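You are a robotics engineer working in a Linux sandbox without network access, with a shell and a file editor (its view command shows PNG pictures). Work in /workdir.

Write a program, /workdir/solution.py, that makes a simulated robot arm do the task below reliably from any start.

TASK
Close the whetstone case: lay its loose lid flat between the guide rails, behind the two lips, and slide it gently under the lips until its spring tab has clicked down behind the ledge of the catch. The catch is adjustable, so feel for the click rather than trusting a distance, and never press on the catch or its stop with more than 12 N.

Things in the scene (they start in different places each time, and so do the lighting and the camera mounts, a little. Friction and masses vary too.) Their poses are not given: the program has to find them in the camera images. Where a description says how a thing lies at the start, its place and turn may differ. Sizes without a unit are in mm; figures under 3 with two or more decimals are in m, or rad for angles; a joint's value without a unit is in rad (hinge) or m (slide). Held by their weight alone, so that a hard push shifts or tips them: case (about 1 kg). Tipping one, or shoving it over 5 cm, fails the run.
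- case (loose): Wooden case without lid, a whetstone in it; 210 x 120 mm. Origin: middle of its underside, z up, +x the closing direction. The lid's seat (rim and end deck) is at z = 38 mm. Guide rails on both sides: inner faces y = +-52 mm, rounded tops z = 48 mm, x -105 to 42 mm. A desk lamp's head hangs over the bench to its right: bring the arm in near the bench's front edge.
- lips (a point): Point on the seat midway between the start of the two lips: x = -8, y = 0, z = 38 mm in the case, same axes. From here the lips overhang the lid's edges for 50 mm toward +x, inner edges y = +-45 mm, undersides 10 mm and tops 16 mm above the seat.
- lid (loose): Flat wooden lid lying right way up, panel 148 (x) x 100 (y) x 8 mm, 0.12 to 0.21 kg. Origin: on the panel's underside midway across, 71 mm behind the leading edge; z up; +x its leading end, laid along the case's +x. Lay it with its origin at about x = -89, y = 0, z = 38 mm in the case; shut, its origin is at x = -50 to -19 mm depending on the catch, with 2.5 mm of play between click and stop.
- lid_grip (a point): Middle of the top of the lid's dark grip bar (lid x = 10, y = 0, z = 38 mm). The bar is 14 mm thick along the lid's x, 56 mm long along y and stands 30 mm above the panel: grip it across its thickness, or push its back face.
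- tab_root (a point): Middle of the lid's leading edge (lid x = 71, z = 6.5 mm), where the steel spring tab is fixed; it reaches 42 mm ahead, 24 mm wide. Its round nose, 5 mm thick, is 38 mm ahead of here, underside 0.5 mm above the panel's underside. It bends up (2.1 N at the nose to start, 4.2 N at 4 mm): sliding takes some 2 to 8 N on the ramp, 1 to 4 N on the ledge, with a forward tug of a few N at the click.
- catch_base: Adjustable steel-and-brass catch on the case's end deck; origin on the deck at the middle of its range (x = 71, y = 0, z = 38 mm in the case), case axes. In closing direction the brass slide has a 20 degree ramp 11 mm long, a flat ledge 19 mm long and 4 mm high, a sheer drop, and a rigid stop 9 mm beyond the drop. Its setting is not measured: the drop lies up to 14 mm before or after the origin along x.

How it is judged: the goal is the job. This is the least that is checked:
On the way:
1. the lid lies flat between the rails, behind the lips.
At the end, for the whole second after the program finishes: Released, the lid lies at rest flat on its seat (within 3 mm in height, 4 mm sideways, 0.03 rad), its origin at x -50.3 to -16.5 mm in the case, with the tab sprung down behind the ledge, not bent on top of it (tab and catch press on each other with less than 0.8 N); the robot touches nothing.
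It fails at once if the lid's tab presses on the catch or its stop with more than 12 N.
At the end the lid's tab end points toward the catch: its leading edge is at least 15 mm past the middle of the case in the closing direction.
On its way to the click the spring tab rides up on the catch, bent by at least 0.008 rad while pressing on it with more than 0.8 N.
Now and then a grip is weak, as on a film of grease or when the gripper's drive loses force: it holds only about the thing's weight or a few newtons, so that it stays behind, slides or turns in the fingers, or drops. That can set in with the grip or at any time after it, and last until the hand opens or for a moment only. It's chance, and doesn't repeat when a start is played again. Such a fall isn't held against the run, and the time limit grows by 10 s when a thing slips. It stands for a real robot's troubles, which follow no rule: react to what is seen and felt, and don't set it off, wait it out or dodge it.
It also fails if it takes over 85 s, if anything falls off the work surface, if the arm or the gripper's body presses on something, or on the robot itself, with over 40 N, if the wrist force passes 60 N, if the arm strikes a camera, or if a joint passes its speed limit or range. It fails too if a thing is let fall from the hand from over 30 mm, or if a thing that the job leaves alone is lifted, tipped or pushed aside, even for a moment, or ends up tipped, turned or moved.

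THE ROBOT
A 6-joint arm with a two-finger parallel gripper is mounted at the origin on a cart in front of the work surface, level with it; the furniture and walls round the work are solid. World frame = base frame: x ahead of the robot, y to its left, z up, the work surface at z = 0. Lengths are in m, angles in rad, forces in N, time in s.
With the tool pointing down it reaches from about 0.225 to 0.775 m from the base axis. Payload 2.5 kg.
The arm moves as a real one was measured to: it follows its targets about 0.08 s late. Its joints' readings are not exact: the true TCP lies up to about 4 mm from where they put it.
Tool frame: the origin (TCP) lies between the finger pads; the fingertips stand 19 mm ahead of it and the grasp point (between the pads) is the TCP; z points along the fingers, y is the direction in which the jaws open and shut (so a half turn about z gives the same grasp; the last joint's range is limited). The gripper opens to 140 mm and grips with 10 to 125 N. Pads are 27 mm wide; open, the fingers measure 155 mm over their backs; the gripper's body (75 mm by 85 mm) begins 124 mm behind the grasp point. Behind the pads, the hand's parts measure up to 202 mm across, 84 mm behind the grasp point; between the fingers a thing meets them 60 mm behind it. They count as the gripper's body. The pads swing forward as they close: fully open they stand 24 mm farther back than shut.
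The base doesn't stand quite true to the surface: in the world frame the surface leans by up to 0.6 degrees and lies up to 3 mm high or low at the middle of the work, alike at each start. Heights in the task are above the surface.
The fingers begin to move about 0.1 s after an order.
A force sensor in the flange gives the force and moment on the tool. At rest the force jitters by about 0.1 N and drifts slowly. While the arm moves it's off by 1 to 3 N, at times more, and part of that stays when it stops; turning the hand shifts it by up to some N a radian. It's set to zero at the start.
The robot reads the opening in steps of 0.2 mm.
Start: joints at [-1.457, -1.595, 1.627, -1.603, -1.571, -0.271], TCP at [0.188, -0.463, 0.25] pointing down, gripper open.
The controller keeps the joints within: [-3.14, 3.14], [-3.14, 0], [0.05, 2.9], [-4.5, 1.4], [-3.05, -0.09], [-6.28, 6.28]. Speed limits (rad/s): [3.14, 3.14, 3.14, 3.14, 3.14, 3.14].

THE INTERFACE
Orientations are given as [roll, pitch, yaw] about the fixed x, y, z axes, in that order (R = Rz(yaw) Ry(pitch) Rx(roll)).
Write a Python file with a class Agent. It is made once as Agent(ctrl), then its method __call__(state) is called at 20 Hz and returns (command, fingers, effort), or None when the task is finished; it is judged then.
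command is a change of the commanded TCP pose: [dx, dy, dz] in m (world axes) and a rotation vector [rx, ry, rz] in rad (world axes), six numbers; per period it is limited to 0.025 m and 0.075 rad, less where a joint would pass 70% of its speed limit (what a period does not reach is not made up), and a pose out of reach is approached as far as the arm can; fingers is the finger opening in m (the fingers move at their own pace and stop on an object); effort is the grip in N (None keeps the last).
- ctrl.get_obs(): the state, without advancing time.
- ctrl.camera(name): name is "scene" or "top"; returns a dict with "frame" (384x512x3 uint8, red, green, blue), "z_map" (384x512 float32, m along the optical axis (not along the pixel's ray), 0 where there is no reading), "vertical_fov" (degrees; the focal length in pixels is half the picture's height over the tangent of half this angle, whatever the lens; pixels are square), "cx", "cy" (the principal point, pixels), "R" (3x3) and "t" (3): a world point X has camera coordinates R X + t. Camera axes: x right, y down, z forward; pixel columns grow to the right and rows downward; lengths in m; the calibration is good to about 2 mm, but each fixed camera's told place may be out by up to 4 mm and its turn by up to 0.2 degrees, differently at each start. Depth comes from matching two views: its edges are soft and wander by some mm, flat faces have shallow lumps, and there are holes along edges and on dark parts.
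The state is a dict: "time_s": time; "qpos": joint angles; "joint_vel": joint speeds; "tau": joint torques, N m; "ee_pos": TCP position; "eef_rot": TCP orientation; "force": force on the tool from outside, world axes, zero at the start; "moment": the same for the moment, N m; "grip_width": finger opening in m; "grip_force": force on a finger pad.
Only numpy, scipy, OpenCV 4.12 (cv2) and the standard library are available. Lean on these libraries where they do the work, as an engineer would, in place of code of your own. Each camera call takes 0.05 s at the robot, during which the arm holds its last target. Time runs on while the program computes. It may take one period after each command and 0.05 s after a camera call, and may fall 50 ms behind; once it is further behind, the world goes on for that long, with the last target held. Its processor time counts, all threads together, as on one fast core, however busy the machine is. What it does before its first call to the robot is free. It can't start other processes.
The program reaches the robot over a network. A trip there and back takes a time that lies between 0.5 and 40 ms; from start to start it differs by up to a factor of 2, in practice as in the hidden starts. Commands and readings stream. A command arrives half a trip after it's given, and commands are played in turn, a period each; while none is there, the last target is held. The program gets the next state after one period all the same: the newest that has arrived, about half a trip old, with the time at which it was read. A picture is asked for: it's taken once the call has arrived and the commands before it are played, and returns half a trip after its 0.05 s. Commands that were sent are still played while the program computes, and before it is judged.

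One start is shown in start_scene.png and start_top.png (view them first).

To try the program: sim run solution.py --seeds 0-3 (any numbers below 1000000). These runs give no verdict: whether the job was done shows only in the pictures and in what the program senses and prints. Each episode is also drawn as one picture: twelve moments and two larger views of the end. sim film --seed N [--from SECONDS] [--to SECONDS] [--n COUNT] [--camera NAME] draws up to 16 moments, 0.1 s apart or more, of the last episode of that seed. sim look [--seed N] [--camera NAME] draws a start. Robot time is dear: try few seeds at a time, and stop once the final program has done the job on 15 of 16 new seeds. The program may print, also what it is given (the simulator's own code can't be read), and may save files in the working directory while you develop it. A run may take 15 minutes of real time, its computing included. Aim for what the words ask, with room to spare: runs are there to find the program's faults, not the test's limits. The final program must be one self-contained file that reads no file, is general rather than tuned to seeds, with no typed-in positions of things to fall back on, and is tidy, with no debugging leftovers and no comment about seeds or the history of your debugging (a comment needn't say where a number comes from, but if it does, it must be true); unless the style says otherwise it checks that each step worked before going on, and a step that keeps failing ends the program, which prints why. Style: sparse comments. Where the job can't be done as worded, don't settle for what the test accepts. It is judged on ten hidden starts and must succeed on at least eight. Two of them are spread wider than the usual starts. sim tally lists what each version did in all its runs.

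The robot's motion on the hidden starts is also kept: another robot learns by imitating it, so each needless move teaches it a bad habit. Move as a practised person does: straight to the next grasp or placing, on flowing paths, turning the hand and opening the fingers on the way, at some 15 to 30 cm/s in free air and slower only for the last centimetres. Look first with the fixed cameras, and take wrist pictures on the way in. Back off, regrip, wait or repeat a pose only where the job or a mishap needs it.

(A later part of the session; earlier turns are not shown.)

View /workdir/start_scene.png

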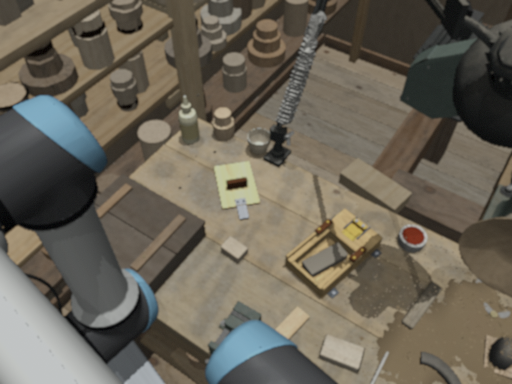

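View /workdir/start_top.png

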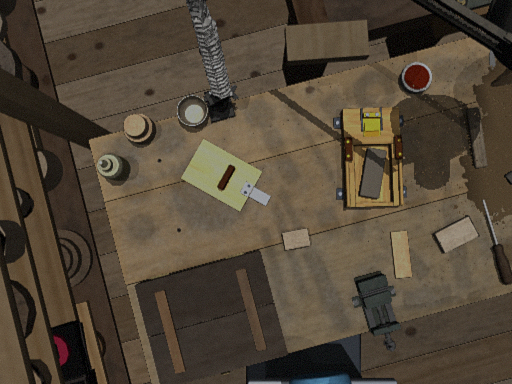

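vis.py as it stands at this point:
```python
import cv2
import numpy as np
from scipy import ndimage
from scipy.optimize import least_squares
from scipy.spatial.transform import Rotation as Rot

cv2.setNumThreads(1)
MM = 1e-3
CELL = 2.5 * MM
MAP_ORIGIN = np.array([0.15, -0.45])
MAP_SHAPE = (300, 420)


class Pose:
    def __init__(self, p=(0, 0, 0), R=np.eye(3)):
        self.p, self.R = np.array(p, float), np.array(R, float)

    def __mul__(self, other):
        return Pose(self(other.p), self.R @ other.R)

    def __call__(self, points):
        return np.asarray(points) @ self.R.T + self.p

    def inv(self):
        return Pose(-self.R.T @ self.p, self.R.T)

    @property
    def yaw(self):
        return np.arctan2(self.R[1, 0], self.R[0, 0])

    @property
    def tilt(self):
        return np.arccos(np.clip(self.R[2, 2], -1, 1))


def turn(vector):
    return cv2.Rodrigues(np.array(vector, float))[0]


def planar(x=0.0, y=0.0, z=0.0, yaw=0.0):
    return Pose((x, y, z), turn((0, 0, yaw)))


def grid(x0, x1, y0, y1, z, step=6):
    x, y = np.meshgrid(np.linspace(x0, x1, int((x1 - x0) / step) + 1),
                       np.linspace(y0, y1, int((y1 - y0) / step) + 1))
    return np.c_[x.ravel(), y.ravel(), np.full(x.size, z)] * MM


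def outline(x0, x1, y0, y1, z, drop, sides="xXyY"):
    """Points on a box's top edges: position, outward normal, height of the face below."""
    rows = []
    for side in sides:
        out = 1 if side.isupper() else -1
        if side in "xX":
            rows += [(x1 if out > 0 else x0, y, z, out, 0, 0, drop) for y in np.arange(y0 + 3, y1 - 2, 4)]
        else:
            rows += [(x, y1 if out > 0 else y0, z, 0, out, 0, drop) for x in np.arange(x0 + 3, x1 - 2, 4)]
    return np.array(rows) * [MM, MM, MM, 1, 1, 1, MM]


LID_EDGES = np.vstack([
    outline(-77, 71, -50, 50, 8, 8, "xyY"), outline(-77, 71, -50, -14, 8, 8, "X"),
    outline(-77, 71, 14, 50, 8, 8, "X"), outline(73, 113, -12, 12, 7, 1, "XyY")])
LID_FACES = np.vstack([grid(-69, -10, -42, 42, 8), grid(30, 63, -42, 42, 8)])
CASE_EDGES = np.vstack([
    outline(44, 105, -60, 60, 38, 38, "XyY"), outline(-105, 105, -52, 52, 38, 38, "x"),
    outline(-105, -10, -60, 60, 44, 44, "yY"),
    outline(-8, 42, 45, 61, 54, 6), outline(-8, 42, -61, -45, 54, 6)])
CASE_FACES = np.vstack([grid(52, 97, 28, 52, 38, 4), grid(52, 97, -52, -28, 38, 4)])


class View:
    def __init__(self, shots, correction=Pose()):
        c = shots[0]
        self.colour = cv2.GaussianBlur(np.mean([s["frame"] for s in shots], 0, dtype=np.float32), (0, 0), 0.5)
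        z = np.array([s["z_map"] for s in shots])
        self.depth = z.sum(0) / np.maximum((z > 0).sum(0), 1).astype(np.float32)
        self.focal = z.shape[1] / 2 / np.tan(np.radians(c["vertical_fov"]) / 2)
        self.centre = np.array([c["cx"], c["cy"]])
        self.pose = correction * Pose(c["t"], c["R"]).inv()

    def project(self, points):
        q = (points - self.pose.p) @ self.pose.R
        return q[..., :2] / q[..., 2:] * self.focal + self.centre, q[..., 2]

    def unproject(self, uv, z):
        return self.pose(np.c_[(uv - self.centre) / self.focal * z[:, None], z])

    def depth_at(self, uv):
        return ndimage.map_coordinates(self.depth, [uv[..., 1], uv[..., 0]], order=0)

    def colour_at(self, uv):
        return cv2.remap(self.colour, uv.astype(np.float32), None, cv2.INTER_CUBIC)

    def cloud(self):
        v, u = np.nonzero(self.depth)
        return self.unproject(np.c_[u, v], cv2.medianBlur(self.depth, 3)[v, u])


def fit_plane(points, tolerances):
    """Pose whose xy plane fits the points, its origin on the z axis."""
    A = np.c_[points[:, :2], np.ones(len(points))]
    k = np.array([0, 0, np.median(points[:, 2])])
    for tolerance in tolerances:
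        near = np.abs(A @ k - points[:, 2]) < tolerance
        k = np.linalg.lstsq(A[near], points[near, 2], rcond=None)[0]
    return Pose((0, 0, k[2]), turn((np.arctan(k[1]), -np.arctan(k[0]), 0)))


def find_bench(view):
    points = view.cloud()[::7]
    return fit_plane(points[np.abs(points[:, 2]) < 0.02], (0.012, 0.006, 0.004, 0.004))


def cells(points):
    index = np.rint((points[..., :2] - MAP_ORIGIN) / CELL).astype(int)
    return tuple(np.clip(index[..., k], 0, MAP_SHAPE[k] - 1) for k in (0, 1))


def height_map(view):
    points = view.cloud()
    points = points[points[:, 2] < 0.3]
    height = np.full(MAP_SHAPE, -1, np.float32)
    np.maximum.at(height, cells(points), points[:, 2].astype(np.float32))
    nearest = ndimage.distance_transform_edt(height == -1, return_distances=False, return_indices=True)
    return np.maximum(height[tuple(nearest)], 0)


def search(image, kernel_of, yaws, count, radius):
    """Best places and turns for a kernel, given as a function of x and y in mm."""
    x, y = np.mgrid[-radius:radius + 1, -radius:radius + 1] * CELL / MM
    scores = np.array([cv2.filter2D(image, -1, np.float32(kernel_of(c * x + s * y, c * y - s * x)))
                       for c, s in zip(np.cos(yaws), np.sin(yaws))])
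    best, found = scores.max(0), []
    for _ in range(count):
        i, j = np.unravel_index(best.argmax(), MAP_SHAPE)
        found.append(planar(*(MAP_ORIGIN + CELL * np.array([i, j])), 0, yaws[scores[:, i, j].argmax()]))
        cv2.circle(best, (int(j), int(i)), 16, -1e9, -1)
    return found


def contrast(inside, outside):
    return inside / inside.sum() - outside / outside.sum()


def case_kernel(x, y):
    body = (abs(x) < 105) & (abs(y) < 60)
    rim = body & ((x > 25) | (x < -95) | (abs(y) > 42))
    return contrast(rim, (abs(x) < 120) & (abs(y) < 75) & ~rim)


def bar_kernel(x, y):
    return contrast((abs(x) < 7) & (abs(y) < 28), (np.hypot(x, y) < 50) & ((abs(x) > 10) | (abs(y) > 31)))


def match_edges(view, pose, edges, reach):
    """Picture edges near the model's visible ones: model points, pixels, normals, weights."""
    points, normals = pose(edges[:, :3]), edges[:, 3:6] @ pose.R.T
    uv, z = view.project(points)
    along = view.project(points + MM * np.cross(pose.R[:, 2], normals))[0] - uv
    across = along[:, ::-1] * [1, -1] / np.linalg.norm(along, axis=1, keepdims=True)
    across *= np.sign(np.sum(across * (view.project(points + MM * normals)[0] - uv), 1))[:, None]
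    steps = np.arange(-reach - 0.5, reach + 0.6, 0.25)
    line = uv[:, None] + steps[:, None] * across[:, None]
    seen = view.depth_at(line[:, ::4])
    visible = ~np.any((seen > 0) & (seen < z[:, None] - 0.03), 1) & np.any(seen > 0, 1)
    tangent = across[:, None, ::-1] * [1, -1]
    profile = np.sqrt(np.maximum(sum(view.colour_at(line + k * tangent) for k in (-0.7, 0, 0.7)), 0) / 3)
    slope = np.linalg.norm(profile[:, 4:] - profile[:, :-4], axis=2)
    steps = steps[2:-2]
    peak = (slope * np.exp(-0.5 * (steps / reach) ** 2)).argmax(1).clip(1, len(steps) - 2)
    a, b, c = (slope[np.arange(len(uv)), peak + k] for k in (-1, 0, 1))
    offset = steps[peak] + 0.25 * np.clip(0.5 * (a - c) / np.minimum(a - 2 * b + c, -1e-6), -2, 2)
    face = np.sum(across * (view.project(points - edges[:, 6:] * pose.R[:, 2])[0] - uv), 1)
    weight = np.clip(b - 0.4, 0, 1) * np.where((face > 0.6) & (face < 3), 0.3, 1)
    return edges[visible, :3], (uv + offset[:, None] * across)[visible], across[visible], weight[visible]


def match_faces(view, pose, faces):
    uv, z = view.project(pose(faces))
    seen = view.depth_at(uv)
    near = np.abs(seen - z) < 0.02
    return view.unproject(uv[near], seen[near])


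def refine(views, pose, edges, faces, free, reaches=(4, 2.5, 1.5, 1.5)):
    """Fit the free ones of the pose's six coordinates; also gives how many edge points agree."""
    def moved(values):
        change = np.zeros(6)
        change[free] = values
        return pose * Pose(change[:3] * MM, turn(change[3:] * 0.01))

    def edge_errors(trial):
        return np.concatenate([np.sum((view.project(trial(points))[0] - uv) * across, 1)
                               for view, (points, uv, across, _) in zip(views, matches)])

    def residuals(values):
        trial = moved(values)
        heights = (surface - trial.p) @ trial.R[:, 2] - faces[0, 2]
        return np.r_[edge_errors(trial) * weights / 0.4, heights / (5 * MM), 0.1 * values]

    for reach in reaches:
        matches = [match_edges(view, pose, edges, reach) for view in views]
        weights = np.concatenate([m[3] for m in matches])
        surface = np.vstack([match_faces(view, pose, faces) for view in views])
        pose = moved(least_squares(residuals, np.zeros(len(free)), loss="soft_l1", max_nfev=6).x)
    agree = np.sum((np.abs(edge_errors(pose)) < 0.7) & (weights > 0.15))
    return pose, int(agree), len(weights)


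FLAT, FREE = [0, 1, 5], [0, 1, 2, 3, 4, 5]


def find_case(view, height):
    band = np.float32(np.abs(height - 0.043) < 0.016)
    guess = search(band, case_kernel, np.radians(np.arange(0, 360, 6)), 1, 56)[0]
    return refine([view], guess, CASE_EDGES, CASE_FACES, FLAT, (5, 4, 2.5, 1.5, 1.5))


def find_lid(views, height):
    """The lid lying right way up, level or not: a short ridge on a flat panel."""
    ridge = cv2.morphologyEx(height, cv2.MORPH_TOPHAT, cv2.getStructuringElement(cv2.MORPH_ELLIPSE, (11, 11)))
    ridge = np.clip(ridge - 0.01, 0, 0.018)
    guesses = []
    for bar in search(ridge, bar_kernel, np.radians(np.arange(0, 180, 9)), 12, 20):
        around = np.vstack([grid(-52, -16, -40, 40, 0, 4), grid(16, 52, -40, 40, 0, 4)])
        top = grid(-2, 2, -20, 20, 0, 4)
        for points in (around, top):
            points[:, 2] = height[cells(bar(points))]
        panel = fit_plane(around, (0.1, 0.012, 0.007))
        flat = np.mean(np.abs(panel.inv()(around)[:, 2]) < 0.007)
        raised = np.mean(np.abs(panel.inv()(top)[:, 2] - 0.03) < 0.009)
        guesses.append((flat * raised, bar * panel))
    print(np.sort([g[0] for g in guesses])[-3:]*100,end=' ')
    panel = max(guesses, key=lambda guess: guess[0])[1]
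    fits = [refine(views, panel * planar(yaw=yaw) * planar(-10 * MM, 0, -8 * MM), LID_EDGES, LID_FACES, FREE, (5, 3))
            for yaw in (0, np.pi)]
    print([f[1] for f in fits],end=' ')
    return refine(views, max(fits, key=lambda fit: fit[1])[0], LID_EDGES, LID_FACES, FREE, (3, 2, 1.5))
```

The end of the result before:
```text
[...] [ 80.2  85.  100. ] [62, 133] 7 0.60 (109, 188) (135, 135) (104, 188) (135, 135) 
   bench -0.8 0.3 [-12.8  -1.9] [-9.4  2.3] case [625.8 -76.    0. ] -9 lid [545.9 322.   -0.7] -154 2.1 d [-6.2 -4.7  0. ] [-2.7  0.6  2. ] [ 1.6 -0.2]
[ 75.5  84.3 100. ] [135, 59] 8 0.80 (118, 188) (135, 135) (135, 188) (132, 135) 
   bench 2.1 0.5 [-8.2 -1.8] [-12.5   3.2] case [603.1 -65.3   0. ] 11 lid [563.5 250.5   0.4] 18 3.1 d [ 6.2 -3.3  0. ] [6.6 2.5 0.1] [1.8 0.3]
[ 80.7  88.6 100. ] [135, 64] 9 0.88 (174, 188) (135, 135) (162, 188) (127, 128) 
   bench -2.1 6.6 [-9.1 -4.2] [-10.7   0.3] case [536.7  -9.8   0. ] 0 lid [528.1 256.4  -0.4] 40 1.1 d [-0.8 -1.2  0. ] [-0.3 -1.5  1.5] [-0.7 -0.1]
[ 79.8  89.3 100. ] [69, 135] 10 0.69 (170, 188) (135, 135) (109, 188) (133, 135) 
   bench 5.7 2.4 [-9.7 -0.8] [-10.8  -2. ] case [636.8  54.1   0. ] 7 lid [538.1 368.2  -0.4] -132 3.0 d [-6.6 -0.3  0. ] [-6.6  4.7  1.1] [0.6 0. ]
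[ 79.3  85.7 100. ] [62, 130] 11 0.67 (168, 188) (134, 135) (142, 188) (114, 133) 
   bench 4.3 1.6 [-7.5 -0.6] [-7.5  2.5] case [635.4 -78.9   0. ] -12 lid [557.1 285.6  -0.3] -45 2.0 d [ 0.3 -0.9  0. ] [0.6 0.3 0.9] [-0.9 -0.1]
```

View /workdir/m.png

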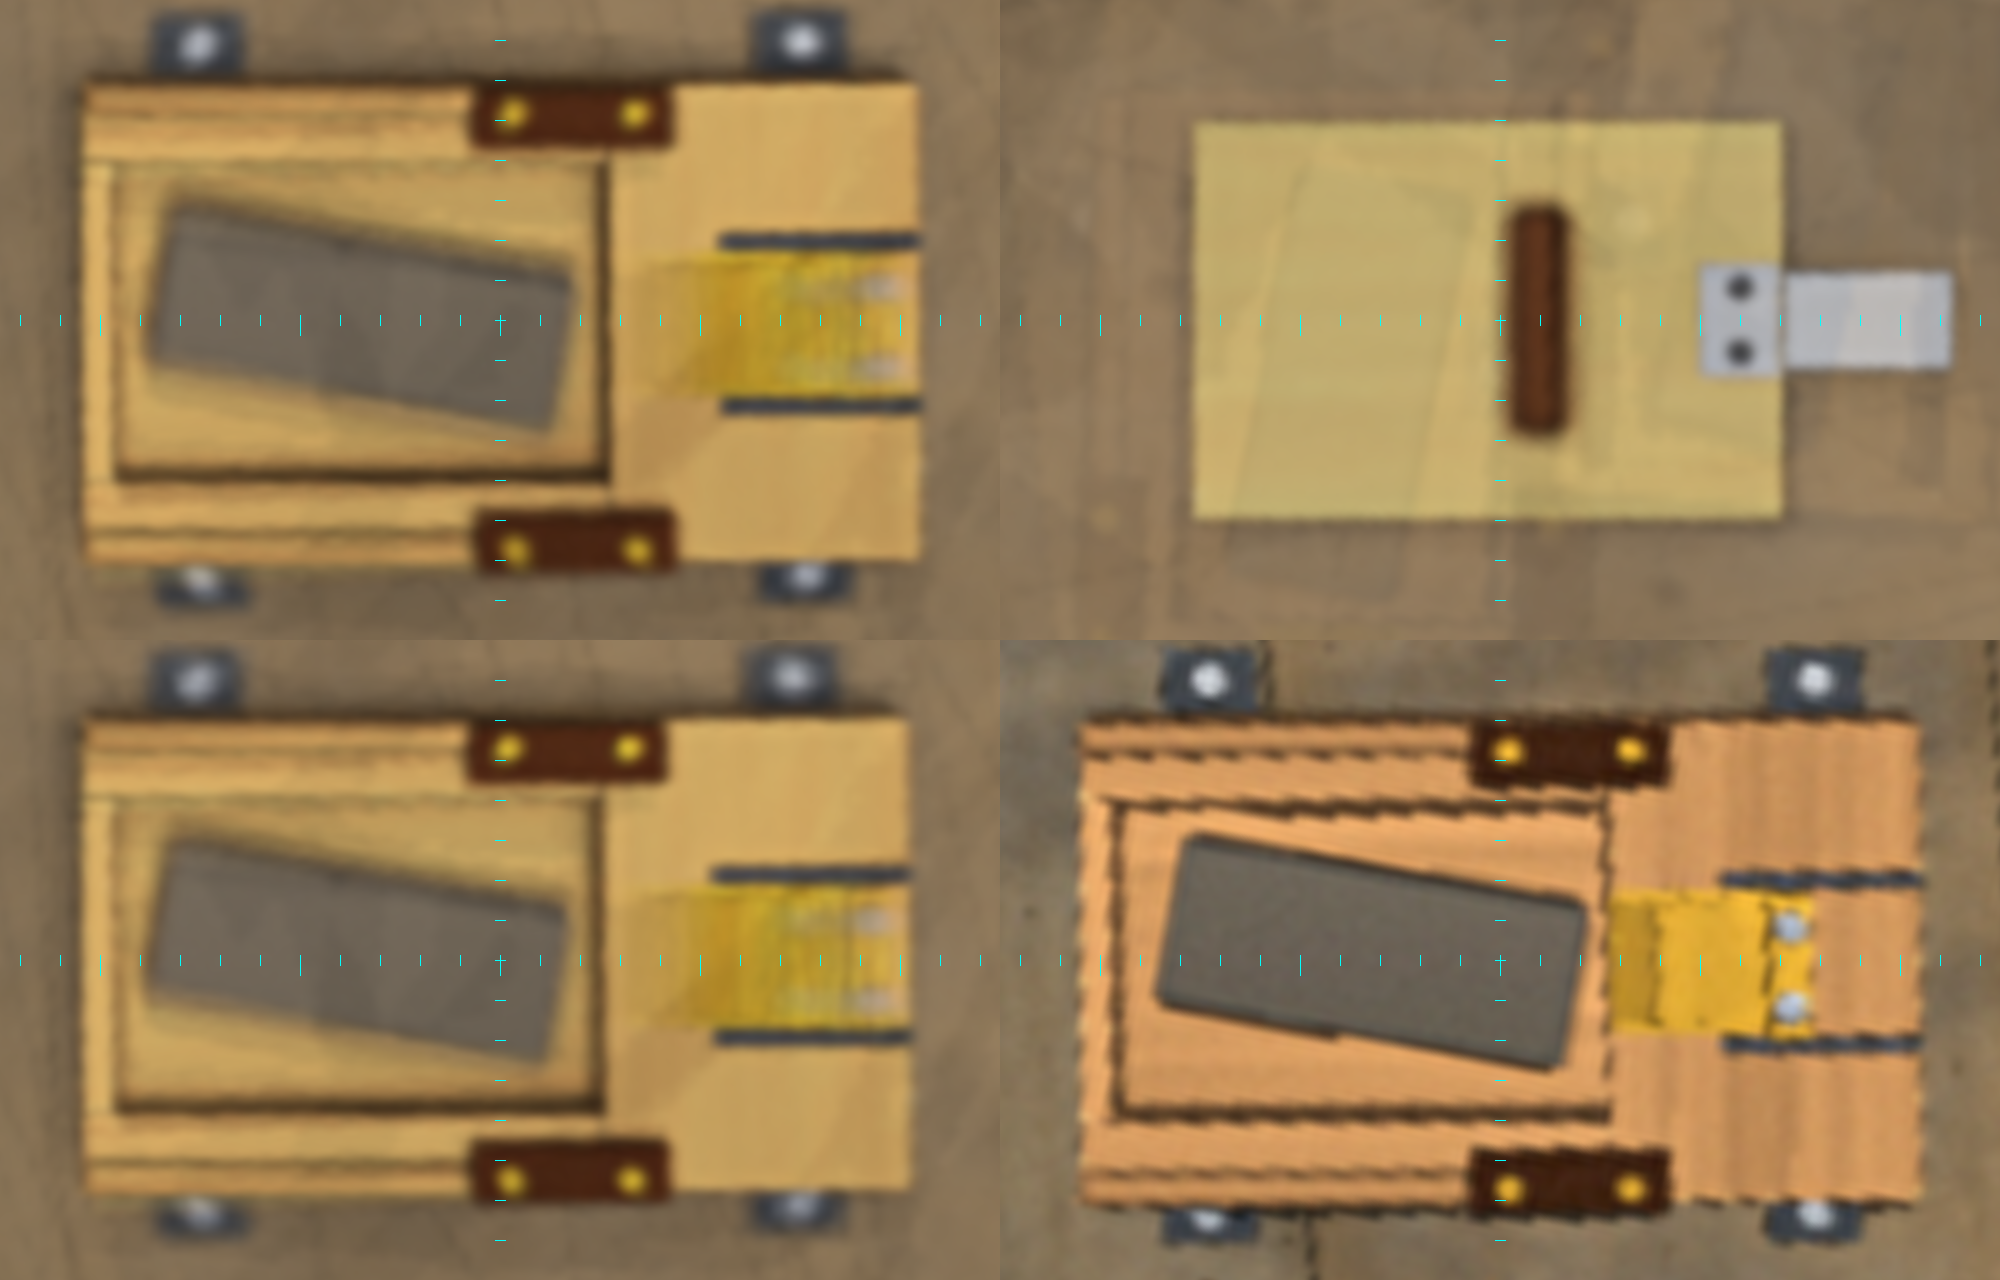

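```bash
cd /workdir; python3 - <<'E'
s=open('vis.py').read()
a=s.index('    ridge = cv2.morph'); b=s.index('        around = np')
s=s[:a]+'''    xy = np.dstack(np.indices(MAP_SHAPE)) * CELL + MAP_ORIGIN
    grey = views[0].colour_at(views[0].project(np.dstack([xy, height]))[0]).mean(2).clip(1)
    disc = cv2.getStructuringElement(cv2.MORPH_ELLIPSE, (11, 11))
    dark = 1 - grey / cv2.morphologyEx(grey, cv2.MORPH_CLOSE, disc)
    ridge = np.clip(cv2.morphologyEx(height, cv2.MORPH_TOPHAT, disc) - 0.01, 0, 0.018)
    guesses = []
    for bar in search(ridge * dark, bar_kernel, np.radians(np.arange(0, 180, 9)), 8, 20):
'''+s[b:]
s=s.replace('''    return refine([view], guess, CASE_EDGES, CASE_FACES, FLAT, (5, 4, 2.5, 1.5, 1.5))''','''    guess = refine([view], guess, CASE_EDGES, CASE_FACES, FLAT, (5, 4, 2.5))[0]
    return refine([view], guess, np.vstack([CASE_EDGES, RAIL_EDGES]), CASE_FACES, FLAT, (1.5, 1.5))''')
s=s.replace('''    outline(-105, -10, -60, 60, 44, 44, "yY"),
''','').replace("CASE_FACES = ",'RAIL_EDGES = outline(-105, -10, -60, 60, 44, 44, "yY")\nCASE_FACES = ')
s=s.replace("np.arange(0, 360, 6)","np.arange(0, 360, 5)")
s=s.replace("print(np.sort([g[0] for g in guesses])[-3:]*100","print(np.array([g[0] for g in guesses])[:4]*100")
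open('vis.py','w').write(s)
E
OMP_NUM_THREADS=1 python3 v.py
```

```text
[100.   67.1  71.4   0. ] [135, 65] 0 0.74 (178, 188) (135, 135) (109, 142) (133, 135) 
   bench 0.4 4.9 [-9.1 -1. ] [-5.8 -1. ] case [527.6  -2.3   0. ] 11 lid [568.9 316.2  -0.4] 20 0.9 d [-5.9 -3.   0. ] [-5.  -0.7  1.3] [ 0.6 -0.2]
[  1.4   0.  100.    0. ] [58, 134] 1 0.68 (168, 188) (135, 135) (125, 142) (127, 131) 
   bench 8.4 3.4 [-9.7 -2. ] [-10.6  -0.2] case [611.7 -51.7   0. ] 3 lid [555.5 354.8   0.8] -58 1.9 d [-6.  -0.6  0. ] [-6.1  2.6  1. ] [0.6 0. ]
[ 19.6 100.    0.    3.1] [133, 59] 2 0.69 (161, 188) (132, 135) (104, 142) (135, 135) 
   bench 6.0 -0.2 [-8.1  1.6] [-12.    3.9] case [646.1 -39.8   0. ] -14 lid [546.7 254.5  -0.2] 93 1.0 d [ 0.1 -0.3  0. ] [1.8 3.9 0.8] [ 0.6 -0.2]
[  3.5 100.    0.    0. ] [66, 135] 3 0.70 (179, 188) (135, 135) (108, 142) (132, 134) 
   bench -1.4 0.8 [-8.  -2.8] [-10.3  -0.3] case [632.8 -83.5   0. ] -6 lid [549.  243.8  -0.1] -60 0.4 d [ 3.2 -5.8  0. ] [ 4.8 -3.3  0.4] [0.2 0.3]
[100.   0.  74.   0.] [62, 135] 4 0.68 (160, 188) (135, 135) (80, 142) (133, 135) 
   bench -1.4 1.1 [-6.9 -0.2] [-10.3   2.3] case [588.   95.4   0. ] 4 lid [550.  304.9  -0.3] -125 2.2 d [-0.  -2.4  0. ] [-1.1 -0.4  1.6] [0.4 0.6]
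[  0.    0.  100.    2.9] [130, 61] 5 0.74 (163, 188) (129, 135) (101, 142) (133, 134) 
   bench 5.5 3.4 [-10.3   0.7] [-10.6   1.8] case [596.9 -39.5   0. ] 17 lid [530.5 154.7  -1.2] 95 2.3 d [ 1.  -0.6  0. ] [1.5 3.4 1.4] [ 0.3 -0.3]
[100.    0.   78.8  22.3] [63, 133] 6 0.83 (142, 188) (132, 135) (109, 142) (126, 133) 
   bench 3.4 -0.7 [-7.2 -1.2] [-9.6  2.4] case [523.7 -24.9   0. ] -15 lid [476.5 331.6  -0.3] -80 2.1 d [ 1.3 -2.3  0. ] [2.1 2.6 0.5] [0.1 0.9]
[  0.  100.    0.   82.6] [62, 133] 7 0.99 (163, 188) (135, 135) (98, 142) (135, 135) 
   bench -0.8 0.3 [-12.8  -1.9] [-9.4  2.3] case [625.5 -78.5   0. ] -7 lid [545.9 322.   -0.7] -154 2.1 d [-5.9 -2.2  0. ] [-2.7  0.6  2. ] [-0.2 -0.2]
[100.   34.5   0.   26.7] [135, 59] 8 0.70 (172, 188) (135, 135) (109, 142) (132, 135) 
   bench 2.1 0.5 [-8.2 -1.8] [-12.5   3.2] case [603.5 -67.4   0. ] 13 lid [563.5 250.5   0.4] 18 3.1 d [ 5.9 -1.8  0. ] [6.6 2.5 0.1] [0.5 0.3]
[100.    0.    0.   32.3] [135, 64] 9 0.68 (174, 188) (135, 135) (119, 142) (127, 128) 
   bench -2.1 6.6 [-9.1 -4.2] [-10.7   0.3] case [536.7  -9.8   0. ] 0 lid [528.1 256.4  -0.4] 40 1.1 d [-0.8 -2.2  0. ] [-0.3 -1.5  1.5] [ 0.3 -0.1]
[100.   0.   0.   0.] [69, 135] 10 0.68 (168, 188) (135, 135) (102, 142) (133, 135) 
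   bench 5.7 2.4 [-9.7 -0.8] [-10.8  -2. ] case [636.8  54.1   0. ] 7 lid [538.1 368.2  -0.4] -132 3.0 d [-6.5 -0.5  0. ] [-6.6  4.7  1.1] [0.8 0. ]
[  0.  100.   29.3   1.7] [62, 130] 11 0.67 (168, 188) (134, 135) (127, 142) (114, 133) 
   bench 4.3 1.6 [-7.5 -0.6] [-7.5  2.5] case [635.4 -78.9   0. ] -12 lid [557.1 285.6  -0.3] -45 2.0 d [-0.3 -3.3  0. ] [0.6 0.3 0.9] [ 0.9 -0.1]
```

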